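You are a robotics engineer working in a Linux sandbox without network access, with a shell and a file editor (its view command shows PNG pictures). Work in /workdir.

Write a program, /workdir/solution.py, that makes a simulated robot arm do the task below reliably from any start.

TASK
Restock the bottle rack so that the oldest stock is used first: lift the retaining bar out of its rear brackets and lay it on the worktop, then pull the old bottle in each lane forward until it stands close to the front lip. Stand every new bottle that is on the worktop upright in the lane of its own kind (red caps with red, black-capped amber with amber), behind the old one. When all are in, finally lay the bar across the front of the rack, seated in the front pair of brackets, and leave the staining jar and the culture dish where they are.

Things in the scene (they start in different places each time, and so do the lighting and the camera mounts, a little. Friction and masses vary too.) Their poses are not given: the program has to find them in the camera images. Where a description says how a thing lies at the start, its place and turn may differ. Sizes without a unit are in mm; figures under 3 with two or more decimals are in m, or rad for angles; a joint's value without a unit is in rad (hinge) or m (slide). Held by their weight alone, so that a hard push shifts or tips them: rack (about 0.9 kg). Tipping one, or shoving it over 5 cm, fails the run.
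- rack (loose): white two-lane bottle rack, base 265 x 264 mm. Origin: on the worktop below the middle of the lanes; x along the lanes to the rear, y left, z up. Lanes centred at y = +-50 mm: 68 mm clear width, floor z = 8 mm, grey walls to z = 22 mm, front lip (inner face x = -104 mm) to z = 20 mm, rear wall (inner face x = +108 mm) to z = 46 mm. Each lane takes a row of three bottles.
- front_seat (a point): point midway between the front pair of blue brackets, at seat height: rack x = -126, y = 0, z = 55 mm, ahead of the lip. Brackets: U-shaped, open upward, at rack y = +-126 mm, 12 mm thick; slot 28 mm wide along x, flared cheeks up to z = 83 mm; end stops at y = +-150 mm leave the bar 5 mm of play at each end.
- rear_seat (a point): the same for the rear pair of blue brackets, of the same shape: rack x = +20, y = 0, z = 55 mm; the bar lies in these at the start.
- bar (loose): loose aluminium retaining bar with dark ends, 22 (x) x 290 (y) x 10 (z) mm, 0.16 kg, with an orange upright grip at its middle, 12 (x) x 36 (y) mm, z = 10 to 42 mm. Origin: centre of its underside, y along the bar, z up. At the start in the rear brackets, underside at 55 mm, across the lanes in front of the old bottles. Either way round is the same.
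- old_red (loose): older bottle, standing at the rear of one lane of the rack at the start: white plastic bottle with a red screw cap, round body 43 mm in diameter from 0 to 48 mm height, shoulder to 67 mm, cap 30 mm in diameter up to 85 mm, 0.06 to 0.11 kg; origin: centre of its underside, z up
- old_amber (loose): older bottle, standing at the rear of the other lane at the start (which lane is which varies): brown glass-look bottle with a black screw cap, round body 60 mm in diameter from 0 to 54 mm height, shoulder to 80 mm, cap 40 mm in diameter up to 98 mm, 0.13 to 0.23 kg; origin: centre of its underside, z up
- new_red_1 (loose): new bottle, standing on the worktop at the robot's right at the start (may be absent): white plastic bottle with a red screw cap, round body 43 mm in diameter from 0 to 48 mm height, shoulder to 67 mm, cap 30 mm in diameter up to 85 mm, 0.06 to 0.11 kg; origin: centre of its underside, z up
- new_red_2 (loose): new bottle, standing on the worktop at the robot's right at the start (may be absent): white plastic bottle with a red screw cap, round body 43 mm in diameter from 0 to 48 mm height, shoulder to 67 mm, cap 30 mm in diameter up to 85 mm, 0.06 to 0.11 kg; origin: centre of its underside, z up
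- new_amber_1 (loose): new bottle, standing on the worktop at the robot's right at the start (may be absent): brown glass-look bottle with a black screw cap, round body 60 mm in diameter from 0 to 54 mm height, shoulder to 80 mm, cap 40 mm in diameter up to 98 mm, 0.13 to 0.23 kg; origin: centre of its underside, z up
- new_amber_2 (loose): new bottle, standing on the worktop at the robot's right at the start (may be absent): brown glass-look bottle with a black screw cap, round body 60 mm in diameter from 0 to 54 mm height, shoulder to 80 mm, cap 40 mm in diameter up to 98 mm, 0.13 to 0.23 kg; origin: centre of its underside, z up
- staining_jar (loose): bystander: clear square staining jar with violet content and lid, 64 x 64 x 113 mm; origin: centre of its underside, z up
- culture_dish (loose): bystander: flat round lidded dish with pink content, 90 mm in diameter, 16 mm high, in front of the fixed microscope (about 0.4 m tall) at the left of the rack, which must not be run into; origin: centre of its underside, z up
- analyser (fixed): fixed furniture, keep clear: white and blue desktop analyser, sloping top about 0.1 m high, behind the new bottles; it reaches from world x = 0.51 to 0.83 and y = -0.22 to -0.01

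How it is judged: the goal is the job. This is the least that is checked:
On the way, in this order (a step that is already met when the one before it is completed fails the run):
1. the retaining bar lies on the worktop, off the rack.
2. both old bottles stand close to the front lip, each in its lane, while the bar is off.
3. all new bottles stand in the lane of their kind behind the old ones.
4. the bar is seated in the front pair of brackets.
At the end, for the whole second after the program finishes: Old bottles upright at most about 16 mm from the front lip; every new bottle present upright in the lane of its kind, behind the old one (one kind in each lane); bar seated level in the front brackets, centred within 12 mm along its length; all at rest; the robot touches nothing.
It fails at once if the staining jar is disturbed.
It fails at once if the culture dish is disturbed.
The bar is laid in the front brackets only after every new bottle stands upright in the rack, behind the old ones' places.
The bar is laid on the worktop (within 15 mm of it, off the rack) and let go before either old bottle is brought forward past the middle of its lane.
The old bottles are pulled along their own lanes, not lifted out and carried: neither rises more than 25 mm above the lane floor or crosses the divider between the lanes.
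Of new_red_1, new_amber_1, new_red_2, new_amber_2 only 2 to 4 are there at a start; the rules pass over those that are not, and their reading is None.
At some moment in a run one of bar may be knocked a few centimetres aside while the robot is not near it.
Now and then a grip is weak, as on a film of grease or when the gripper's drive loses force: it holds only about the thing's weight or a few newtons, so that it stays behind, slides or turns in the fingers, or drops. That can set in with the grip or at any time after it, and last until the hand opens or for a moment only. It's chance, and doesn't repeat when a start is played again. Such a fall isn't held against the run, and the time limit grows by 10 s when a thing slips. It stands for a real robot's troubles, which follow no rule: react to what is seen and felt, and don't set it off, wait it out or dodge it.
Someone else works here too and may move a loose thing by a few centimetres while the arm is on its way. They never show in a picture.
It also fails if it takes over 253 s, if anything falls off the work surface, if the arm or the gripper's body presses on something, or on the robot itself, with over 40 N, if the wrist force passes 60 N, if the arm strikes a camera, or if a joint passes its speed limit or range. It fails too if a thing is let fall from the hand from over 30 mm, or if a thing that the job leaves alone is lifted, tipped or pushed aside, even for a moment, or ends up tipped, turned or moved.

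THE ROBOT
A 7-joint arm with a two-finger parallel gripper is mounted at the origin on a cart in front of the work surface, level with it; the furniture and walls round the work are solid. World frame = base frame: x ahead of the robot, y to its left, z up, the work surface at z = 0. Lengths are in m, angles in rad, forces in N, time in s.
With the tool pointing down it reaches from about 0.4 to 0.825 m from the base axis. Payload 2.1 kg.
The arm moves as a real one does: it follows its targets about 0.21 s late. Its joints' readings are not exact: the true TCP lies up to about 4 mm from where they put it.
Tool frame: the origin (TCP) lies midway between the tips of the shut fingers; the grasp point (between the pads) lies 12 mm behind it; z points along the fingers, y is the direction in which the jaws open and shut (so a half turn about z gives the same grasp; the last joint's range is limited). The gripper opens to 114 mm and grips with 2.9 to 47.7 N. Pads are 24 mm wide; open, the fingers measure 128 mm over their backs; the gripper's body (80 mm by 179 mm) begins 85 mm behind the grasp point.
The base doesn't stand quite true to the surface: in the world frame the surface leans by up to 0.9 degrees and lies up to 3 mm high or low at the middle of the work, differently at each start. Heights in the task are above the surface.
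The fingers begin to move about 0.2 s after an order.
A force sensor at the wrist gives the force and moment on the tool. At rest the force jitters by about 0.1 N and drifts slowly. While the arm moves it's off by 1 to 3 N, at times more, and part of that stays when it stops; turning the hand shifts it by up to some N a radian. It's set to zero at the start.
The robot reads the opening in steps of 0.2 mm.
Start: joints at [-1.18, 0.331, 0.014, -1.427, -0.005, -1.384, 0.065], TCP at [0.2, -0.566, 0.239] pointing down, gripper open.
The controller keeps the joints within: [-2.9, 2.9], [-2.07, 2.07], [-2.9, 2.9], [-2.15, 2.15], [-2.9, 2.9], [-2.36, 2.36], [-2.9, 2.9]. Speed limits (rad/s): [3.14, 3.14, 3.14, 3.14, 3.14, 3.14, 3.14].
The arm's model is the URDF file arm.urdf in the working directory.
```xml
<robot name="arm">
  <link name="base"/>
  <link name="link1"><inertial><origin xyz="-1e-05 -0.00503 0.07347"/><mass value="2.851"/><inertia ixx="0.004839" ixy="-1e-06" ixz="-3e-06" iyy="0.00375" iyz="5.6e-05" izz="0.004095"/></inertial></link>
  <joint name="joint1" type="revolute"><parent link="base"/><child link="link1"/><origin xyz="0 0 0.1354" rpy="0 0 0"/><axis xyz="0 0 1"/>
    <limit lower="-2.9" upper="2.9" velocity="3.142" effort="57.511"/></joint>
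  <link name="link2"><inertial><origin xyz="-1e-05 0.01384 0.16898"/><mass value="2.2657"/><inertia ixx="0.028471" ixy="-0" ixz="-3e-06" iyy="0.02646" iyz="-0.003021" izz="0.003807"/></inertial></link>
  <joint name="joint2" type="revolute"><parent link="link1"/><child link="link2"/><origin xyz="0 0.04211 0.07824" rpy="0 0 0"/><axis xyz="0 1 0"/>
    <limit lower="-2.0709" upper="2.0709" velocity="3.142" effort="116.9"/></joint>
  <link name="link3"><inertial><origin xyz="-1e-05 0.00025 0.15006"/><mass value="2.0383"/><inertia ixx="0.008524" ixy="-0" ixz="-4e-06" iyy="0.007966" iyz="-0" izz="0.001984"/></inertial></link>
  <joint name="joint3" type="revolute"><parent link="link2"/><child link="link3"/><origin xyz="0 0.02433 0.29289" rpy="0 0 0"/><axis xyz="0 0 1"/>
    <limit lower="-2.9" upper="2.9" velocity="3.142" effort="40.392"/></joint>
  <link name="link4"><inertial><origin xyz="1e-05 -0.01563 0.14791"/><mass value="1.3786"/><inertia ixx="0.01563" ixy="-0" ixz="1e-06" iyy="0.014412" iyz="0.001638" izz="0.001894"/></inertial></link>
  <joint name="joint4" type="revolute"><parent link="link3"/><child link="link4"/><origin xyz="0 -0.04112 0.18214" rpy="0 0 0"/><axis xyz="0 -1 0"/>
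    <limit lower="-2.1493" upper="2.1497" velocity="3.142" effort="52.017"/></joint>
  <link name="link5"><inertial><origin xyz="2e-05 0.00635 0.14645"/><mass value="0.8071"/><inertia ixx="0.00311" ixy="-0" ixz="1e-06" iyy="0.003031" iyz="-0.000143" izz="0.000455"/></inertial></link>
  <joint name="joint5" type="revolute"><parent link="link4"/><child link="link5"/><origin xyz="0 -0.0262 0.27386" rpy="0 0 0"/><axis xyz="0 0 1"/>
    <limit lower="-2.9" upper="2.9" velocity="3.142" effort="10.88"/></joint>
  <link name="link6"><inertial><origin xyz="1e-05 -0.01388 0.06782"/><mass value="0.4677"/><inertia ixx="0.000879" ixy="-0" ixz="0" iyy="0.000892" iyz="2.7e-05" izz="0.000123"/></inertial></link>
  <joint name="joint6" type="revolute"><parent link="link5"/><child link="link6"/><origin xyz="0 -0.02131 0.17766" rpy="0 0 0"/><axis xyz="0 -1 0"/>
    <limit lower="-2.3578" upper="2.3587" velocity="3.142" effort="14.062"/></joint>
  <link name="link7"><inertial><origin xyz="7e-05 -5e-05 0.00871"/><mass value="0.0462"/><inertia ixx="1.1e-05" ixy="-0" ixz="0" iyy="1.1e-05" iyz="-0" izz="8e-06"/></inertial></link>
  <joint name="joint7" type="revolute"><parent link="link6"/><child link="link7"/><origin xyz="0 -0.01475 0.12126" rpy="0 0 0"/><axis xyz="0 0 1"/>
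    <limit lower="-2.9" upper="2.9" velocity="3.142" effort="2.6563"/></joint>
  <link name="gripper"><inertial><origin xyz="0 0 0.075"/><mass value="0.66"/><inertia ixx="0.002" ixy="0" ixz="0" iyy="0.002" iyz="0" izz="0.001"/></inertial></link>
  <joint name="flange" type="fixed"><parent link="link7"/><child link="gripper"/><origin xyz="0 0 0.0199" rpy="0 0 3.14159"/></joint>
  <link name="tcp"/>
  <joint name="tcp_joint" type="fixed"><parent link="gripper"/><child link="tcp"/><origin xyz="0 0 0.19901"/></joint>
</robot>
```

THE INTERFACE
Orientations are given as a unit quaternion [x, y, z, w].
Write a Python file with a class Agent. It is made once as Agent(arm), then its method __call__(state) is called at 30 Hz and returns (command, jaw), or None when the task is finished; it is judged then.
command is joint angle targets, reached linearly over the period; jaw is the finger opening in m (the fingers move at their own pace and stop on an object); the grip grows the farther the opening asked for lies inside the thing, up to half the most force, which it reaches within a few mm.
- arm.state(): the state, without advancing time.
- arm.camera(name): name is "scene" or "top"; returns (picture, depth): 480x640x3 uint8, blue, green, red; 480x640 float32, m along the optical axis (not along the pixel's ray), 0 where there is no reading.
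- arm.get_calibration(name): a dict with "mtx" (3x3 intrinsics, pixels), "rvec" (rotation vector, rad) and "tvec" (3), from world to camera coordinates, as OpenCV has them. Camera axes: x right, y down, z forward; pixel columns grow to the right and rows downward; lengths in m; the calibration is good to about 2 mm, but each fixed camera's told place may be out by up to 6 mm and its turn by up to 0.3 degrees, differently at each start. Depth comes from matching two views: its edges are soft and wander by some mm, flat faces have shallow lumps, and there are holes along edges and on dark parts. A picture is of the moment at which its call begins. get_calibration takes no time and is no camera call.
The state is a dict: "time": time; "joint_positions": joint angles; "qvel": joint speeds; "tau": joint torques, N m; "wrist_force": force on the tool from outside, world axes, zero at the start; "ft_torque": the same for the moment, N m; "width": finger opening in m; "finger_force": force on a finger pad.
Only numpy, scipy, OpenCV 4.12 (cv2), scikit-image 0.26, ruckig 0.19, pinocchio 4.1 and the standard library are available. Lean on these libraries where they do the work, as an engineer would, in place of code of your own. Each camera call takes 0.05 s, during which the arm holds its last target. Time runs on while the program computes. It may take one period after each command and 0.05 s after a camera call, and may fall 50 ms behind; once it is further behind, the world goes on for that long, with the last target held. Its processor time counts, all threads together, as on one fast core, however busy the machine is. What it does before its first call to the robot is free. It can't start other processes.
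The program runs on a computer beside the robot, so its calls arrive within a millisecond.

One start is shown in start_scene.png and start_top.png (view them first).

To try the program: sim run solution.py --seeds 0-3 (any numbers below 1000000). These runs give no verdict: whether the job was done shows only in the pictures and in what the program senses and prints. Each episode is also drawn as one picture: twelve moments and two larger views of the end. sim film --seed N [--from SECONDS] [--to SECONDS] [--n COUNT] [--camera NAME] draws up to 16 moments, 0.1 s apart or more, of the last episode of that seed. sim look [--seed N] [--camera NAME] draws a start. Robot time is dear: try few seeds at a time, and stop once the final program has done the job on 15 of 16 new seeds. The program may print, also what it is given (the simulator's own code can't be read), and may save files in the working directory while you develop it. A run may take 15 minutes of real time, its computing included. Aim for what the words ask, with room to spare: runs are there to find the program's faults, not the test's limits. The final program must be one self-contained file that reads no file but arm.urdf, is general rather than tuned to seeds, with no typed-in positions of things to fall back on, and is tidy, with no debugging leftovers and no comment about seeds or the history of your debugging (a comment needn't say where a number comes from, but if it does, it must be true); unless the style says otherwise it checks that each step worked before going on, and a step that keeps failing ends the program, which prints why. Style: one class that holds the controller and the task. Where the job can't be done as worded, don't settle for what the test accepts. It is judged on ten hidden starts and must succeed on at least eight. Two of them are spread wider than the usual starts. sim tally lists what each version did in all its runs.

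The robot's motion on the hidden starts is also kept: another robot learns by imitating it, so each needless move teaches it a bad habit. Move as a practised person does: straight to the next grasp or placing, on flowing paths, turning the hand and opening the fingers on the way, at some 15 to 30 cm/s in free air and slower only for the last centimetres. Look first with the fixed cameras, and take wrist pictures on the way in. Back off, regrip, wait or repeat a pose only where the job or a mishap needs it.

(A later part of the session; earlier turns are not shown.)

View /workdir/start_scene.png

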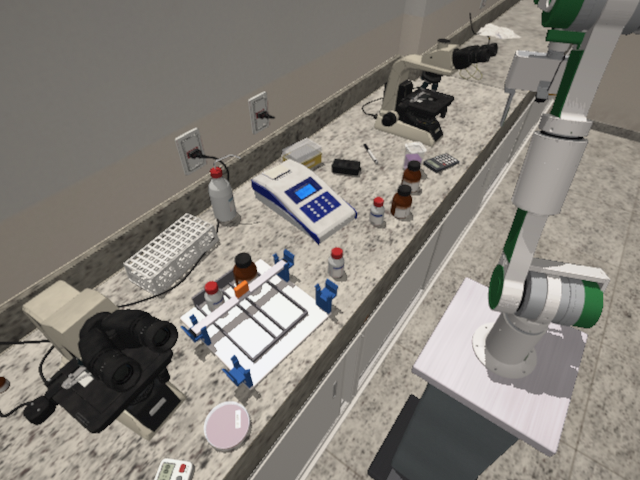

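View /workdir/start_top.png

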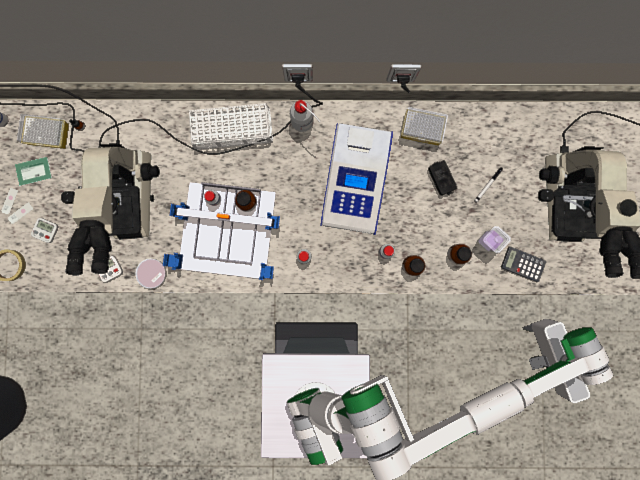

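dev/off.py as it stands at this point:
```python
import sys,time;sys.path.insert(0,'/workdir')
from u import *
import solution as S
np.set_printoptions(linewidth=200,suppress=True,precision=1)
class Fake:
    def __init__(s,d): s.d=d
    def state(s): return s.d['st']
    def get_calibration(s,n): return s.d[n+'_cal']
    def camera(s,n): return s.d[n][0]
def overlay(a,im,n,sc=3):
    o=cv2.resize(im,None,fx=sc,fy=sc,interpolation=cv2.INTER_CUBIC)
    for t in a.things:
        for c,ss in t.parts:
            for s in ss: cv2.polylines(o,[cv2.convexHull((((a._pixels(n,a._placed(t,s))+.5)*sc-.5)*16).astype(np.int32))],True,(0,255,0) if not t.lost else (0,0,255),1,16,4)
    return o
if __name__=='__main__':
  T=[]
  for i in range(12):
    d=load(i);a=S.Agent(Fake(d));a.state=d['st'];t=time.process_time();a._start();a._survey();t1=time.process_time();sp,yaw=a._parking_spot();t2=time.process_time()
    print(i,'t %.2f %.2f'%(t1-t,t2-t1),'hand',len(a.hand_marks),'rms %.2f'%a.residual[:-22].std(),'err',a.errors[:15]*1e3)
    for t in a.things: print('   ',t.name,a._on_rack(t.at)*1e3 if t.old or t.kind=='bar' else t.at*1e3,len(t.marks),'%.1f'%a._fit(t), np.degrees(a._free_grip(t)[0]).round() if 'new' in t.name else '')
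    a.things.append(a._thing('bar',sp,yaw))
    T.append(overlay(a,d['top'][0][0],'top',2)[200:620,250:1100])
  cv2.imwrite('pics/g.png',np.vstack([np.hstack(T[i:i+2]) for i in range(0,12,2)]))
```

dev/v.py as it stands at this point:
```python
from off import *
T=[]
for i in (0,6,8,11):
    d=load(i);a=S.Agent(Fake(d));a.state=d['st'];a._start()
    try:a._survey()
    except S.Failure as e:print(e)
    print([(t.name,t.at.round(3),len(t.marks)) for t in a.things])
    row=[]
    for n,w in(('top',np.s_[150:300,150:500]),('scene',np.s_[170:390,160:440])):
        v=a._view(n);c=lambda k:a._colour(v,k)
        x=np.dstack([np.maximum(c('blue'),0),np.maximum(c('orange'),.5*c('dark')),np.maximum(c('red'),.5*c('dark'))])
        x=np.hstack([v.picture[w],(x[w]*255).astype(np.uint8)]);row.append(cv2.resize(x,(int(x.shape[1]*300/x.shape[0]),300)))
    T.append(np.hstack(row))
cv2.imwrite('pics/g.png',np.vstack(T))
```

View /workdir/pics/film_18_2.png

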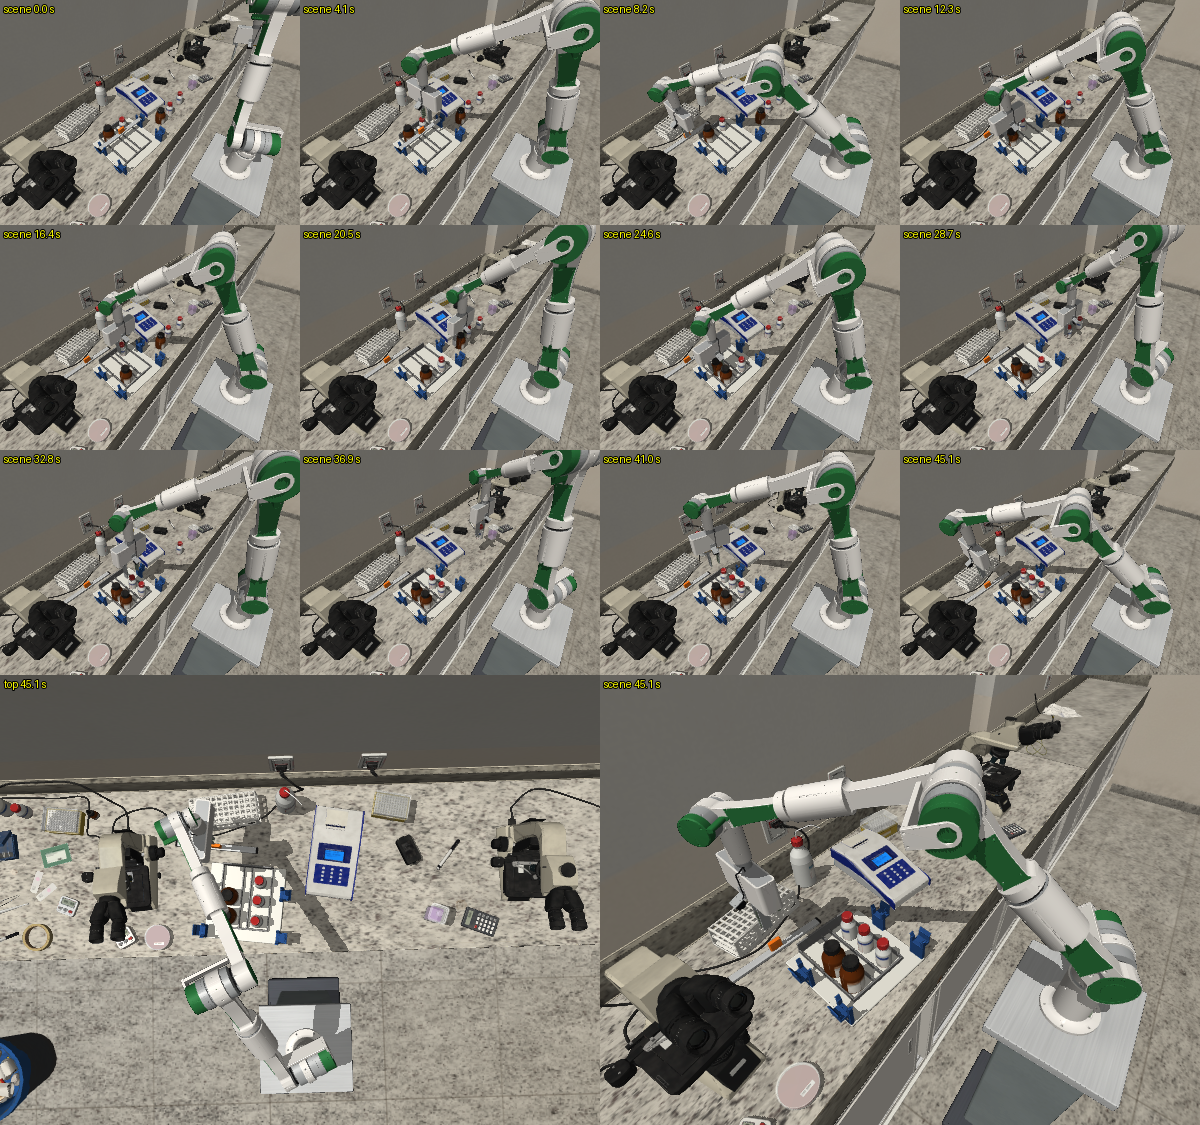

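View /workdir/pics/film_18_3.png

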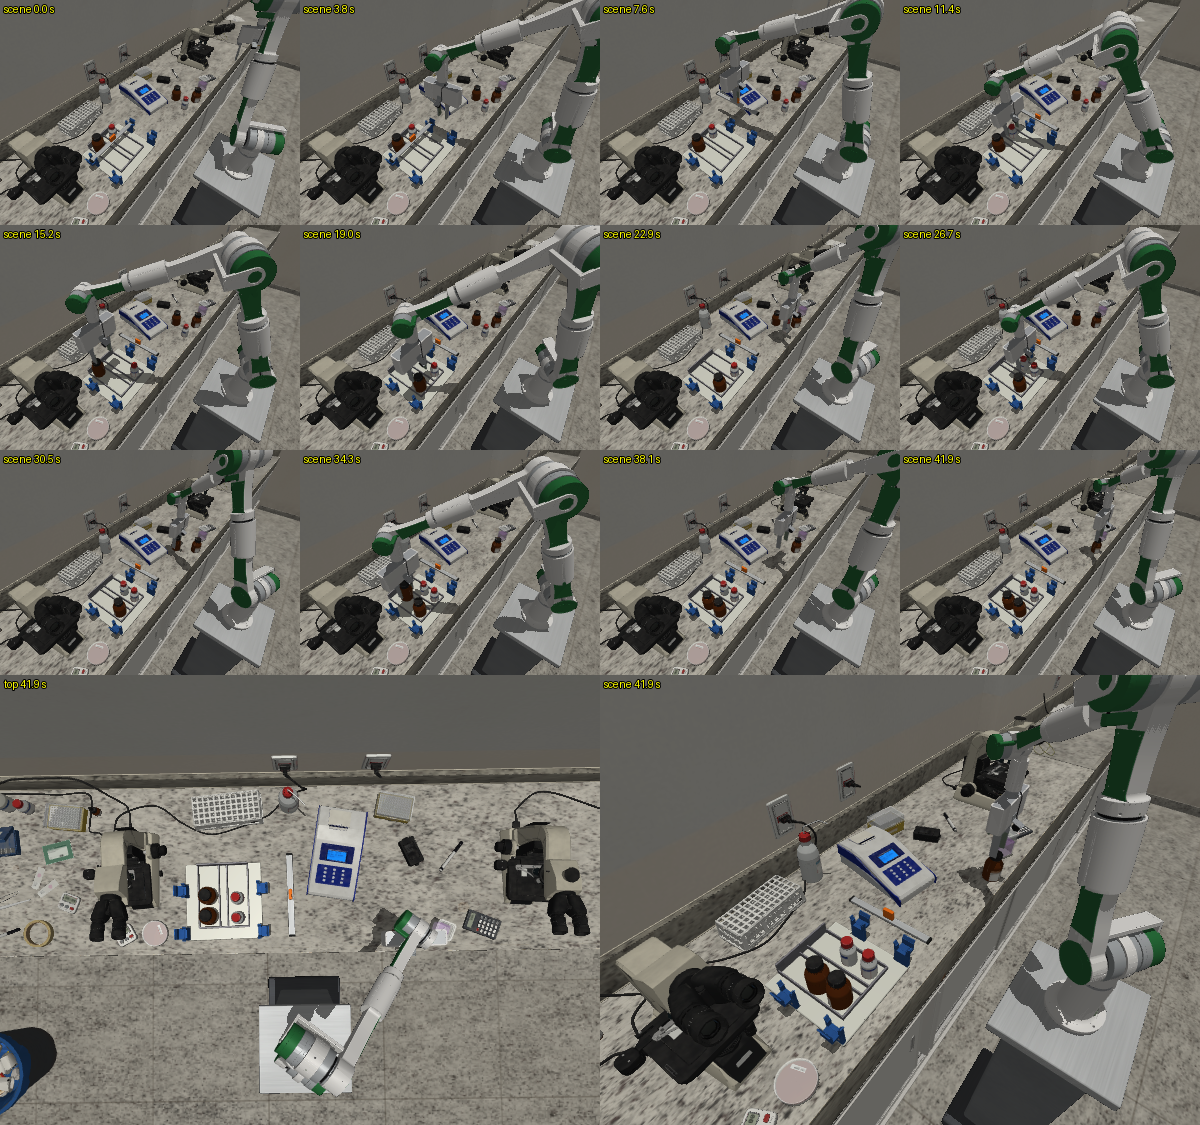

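```bash
cd /workdir; cat > dev/v.py <<'E'
from off import *
for r in (31362,27927,9735):
    L=run(r)
    class F: get_calibration=lambda s,n:L['cal'][n]
    a=S.Agent(F());T=L['ticks'];print(r,L['ev'][-1][3]*1e3)
    for k in range(1,len(T)-25):
        if T[k][4]!=T[k-1][4]:
            t=T[k][0]['time'];a.errors=[e[3] for e in L['ev'] if e[0]<=t][-1]
            kk=k+8 if not T[k][4] else k
            tool=a._tool(T[kk][0]['joint_positions']);g=tool.act(np.array([0,0,-.012]))
            print('%.1f'%t,'grip' if T[k][4] else 'rel ',(T[k][4] or T[k-1][4])[:9].ljust(9),'track',(g-T[k][3][:3])*1e3,'dq',(T[kk][0]['joint_positions']-T[k][1])*1e3,'F',T[kk][0]['wrist_force'],'w %.1f ff %.1f'%(T[k+20][0]['width']*1e3,T[k+20][0]['finger_force']))
L=run(48499);n,st,(im,d)=L['views'][-1];cv2.imwrite('pics/g.png',cv2.resize(im[150:380,150:420],None,fx=4,fy=4))
E
python3 dev/v.py
```

View /workdir/pics/g.png

```text
31362 [ 2.3 -0.7  0.6 -1.3 -2.9 -5.5 -2.  -3.1  1.   0.6  5.1  0.1 15.3  0.1 -2.2  0.9 -2.  -0.6  0.6 -0.   0.1  0. ]
5.3 grip bar       track [-0.2 -0.2  1.1] dq [-0.3 -1.1 -0.   0.5  0.4 -2.2  0. ] F [-1.7 -0.4  2.9] w 11.9 ff 23.8
8.1 rel  bar       track [ 0.5 -0.1  0.7] dq [-0.  -0.6 -0.3  0.7 -0.2  0.   0.1] F [ 0.  -0.7  0. ] w 36.1 ff 0.0
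11.7 grip old amber track [ 0.2 -0.8  0.9] dq [-0.6 -0.9 -0.5  0.5 -0.2 -1.4 -0.5] F [0.  0.3 0.9] w 58.5 ff 23.9
13.1 rel  old amber track [-2.8 -0.9 -0.8] dq [-0.1  0.5  0.9 -1.3  1.  -6.2  1.8] F [-0.3  0.6 -0. ] w 84.1 ff 0.0
16.2 grip old red b track [ 0.1 -0.2  0.7] dq [ 0.  -0.6 -0.4  0.7  0.1 -1.2 -0. ] F [-0.1  1.   1.8] w 41.9 ff 23.8
17.7 rel  old red b track [ 0.6  0.6 -0.2] dq [-0.1  0.3  0.6  0.   0.3  2.3 -2.5] F [0.3 0.7 0.1] w 67.1 ff 0.0
21.0 grip new amber track [0.5 0.5 0.6] dq [ 0.3 -0.8  0.7  0.8  0.2 -0.5 -1. ] F [-0.1  1.   1.5] w 58.9 ff 23.8
24.4 rel  new amber track [0.4 0.4 0.5] dq [ 0.  -0.6  0.4  0.6 -0.2  0.2  0.1] F [-0.   0.5  0.3] w 84.1 ff 0.0
28.3 grip new red b track [0.4 0.3 0.7] dq [ 0.4 -0.8  0.3  0.6 -0.1 -0.6  0.1] F [-0.2  0.7  1.9] w 41.9 ff 23.7
31.7 rel  new red b track [0.4 0.1 0.4] dq [ 0.  -0.4 -0.1  0.6 -0.2  0.   0.1] F [-0.4  0.9 -0.2] w 67.1 ff 0.0
35.7 grip new red b track [ 0.5 -0.1  0.6] dq [ 0.3 -0.6 -0.1  0.6 -0.1 -0.1 -0.7] F [0.1 1.  0. ] w 42.2 ff 23.8
39.5 rel  new red b track [0.3 0.1 0.4] dq [ 0.  -0.4 -0.   0.6 -0.1 -0.1  0.1] F [-0.4  0.8  0.2] w 67.1 ff 0.0
27927 [-1.3 -3.5  0.4 -3.1  1.4 -0.2 -0.9 -2.5  1.5 -1.7 -0.1  3.7  2.1 16.7 -2.4 -0.1 -1.1  1.3  0.5  0.1 -0.3 -0. ]
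5.6 grip bar       track [-0.2  0.   1.4] dq [-0.4 -1.4  0.1  0.7  0.9 -2.2 -0.5] F [-0.6 -0.2  3.6] w 11.9 ff 23.8
8.4 rel  bar       track [ 0.6 -0.   0.3] dq [-0.1 -0.3 -0.1  0.2 -0.1  1.4  2. ] F [-0.4  0.  -0.1] w 36.1 ff 0.0
12.0 grip old amber track [ 0.6 -0.6  1. ] dq [-1.5 -0.9  0.2  0.8  0.2 -0.9  2. ] F [0.7 2.5 2.3] w 57.8 ff 23.9
13.3 rel  old amber track [-1.1 -0.2 -1.3] dq [ 0.1  1.   0.1 -2.2  0.9  1.1 -0.3] F [ 0.7  2.6 -0.5] w 84.1 ff 0.0
16.5 grip old red b track [ 0.  -0.1  0.6] dq [-0.3 -0.5  0.2  0.7  0.  -1.4  0.2] F [0.4 2.9 0.5] w 42.2 ff 23.8
18.0 rel  old red b track [-2.4 -2.  -1. ] dq [-0.2  0.9 -0.4 -1.3  0.6 -6.5  0.5] F [ 0.8  2.8 -0.2] w 67.1 ff 0.0
21.5 grip new red b track [0.2 0.8 0.6] dq [ 0.1 -0.8  1.4  0.5  0.1 -0.5 -0.8] F [0.4 3.5 1.8] w 41.9 ff 23.8
24.9 rel  new red b track [0.4 0.2 0.6] dq [ 0.  -0.5 -0.1  0.6 -0.1  0.   0. ] F [1.  2.9 0.4] w 67.1 ff 0.0
29.0 grip new amber track [ 1.  -0.   0.4] dq [-0.1 -0.5  0.7  0.6 -0.6  1.  -0.3] F [1.2 2.8 1.1] w 58.0 ff 23.8
32.6 rel  new amber track [0.5 0.1 0.7] dq [ 0.  -0.6 -0.2  0.7 -0.2 -0.   0. ] F [0.4 2.8 0.4] w 84.1 ff 0.0
37.1 grip new amber track [ 0.5 -0.3  0.6] dq [-0.  -0.6  0.1  0.7 -0.3  0.1 -0.1] F [0.7 2.5 1.2] w 57.8 ff 23.8
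41.4 rel  new amber track [0.4 0.1 0.7] dq [ 0.  -0.6 -0.2  0.7 -0.2 -0.1  0.1] F [0.4 2.7 0.7] w 84.1 ff 0.0
46.3 grip new red b track [0.3 0.1 0.5] dq [ 0.1 -0.5  0.3  0.6  0.1 -0.8 -0.2] F [0.6 2.8 0.2] w 41.9 ff 23.8
51.4 rel  new red b track [0.2 0.4 0.5] dq [ 0.  -0.4  0.3  0.6 -0.1 -0.   0.1] F [0.8 2.5 0.6] w 67.1 ff 0.0
55.1 grip bar       track [-0.3 -0.3  0.7] dq [ 0.5 -0.6 -0.8  0.5 -0.2 -2.   9.4] F [-2.9  4.4  5.4] w 11.9 ff 23.8
58.3 rel  bar       track [0.6 0.5 0.6] dq [ 0.  -0.6  0.2  0.7 -0.2  0.8 -2.1] F [-2.3  3.6  0.4] w 35.9 ff 0.0
9735 [-0.3  2.3 -1.1  1.9 -0.8 -4.3  0.9 -1.5 -1.2 -1.2 -0.6 -1.3  4.9 -7.8 -3.2  1.6 -2.   1.4  1.7  0.2  0.1  0. ]
5.5 grip bar       track [ 0.2 -0.2  1.1] dq [-0.3 -0.9 -0.4  0.8  0.2 -1.4 -0.4] F [ 0.3 -0.6 -0.4] w 11.9 ff 23.9
8.6 rel  bar       track [ 0.5 -0.1  0.4] dq [ 0.1 -0.4 -0.3  0.4 -0.2  0.6  0.1] F [-0.7  0.3 -0.4] w 36.1 ff 0.0
11.9 grip old red b track [ 0.5 -0.1  0.8] dq [-0.2 -0.7 -0.2  0.7 -0.3 -0.4  0.2] F [-0.6 -0.1  0. ] w 42.2 ff 23.8
13.3 rel  old red b track [ 1.2 -0.5 -0.1] dq [-1.7  0.3 -0.5  0.2  0.2  2.6 -0.2] F [-1.  -0.2 -0.2] w 67.1 ff 0.0
16.5 grip old amber track [0.3 0.3 0.6] dq [-0.1 -0.5  0.1  0.7  0.5 -0.1 -0.2] F [-1.   0.7 -0.2] w 57.6 ff 23.8
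17.9 rel  old amber track [ 0.4 -0.6 -0.1] dq [-1.8  0.2  0.4  0.2  0.1 -0.5 -0.2] F [-0.2  0.3 -0.2] w 84.1 ff 0.0
22.3 grip new red b track [0.8 0.4 0.7] dq [ 0.5 -0.9  1.   0.7 -0.1 -0.7  0.2] F [-0.9  0.4  1.6] w 42.2 ff 23.8
26.2 rel  new red b track [0.3 0.2 0.3] dq [ 0.2 -0.3  0.   0.3 -0.4  0.2  0.1] F [-0.6  0.2 -0.4] w 67.1 ff 0.0
30.6 grip new amber track [ 0.6 -0.3  0.8] dq [-0.1 -0.8  0.1  0.8 -0.1 -0.1 -0.2] F [-0.6  0.2  0.8] w 59.2 ff 23.9
35.0 rel  new amber track [0.6 0.2 0.7] dq [ 0.2 -0.7 -0.2  0.7 -0.4  0.1  0. ] F [-0.8  0.1  0.1] w 84.1 ff 0.0
```

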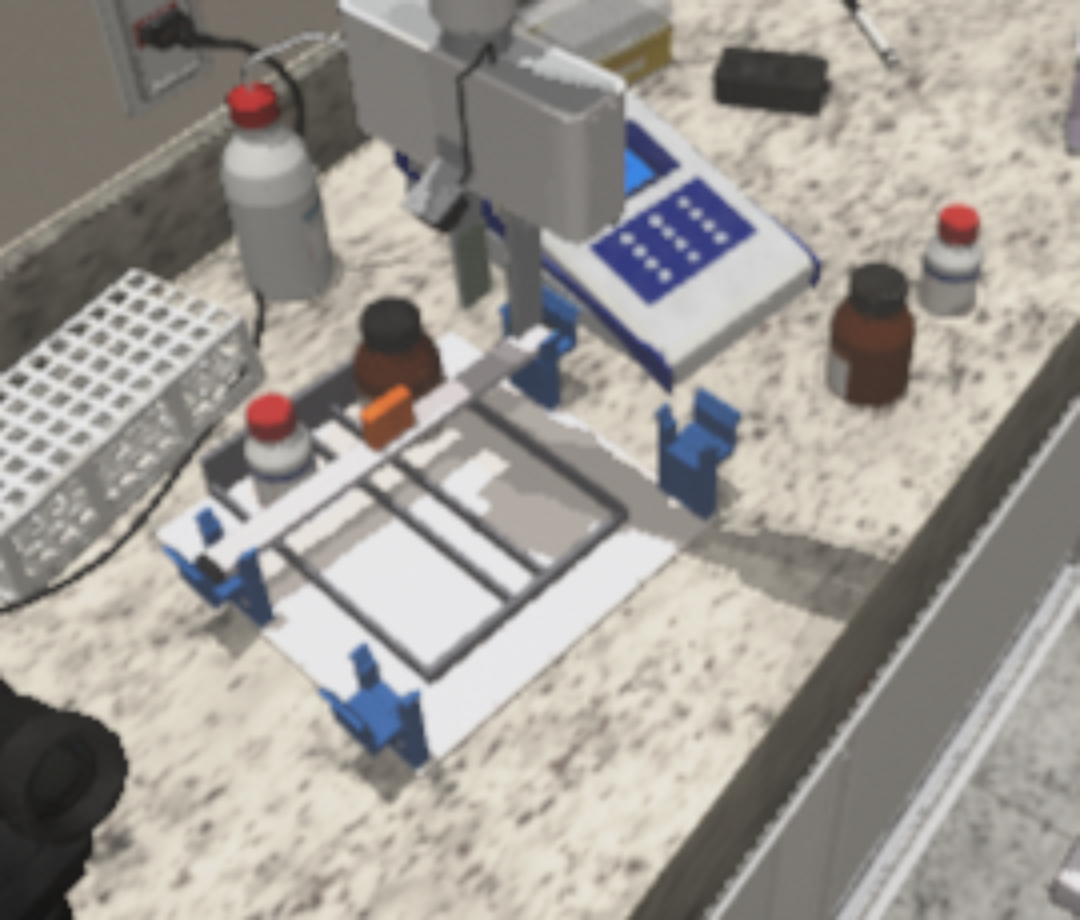

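```bash
cd /workdir; cat > dev/v.py <<'E'
from off import *
Q=np.array([load(i)['st']['joint_positions'] for i in range(12)]);print(Q.std(0)*1e3,Q.mean(0)*1e3)
rows=[]
for r in (31362,27927,9735):
    L=run(r)
    class F: get_calibration=lambda s,n:L['cal'][n]
    a=S.Agent(F());a.errors=L['ev'][-1][3];a._apply_calibration();row=[]
    for nv in [e[2] for e in L['ev'] if e[1]=='look'][1:7:2]+[e[2] for e in L['ev'] if e[1]=='check'][1:3]:
        n,st,(im,d)=L['views'][nv-1];T=a._tool(st['joint_positions']);pr=lambda P:a._pixels(n,np.array(P,float)@T.rotation.T+T.translation)
        u,v=pr([[0,0,-.1]])[0].astype(int);s=5;o=cv2.resize(im[v-60:v+50,u-40:u+40],None,fx=s,fy=s,interpolation=cv2.INTER_CUBIC)
        w=st['width']/2
        for p in pr([[x,y*(w+t),z] for x in(-.012,.012) for y in(1,-1) for z,t in((0,0),(-.04,0))]+[[x*.0215,y*.07,-.199] for x in(1,-1) for y in(1,-1)]+[[0,.088,-.199],[0,-.088,-.199]]):
            cv2.circle(o,tuple(np.round((p-[u-40,v-60]+.5)*s-.5).astype(int)),2,(0,0,255),-1)
        row.append(o)
    rows.append(np.hstack(row))
cv2.imwrite('pics/g.png',np.vstack(rows))
E
python3 dev/v.py
```

View /workdir/pics/g.png

```text
[1.3 1.8 0.1 1.8 1.8 1.4 0.8] [-1180.    331.6    17.2 -1430.4    -0.9 -1383.4    65.3]
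```

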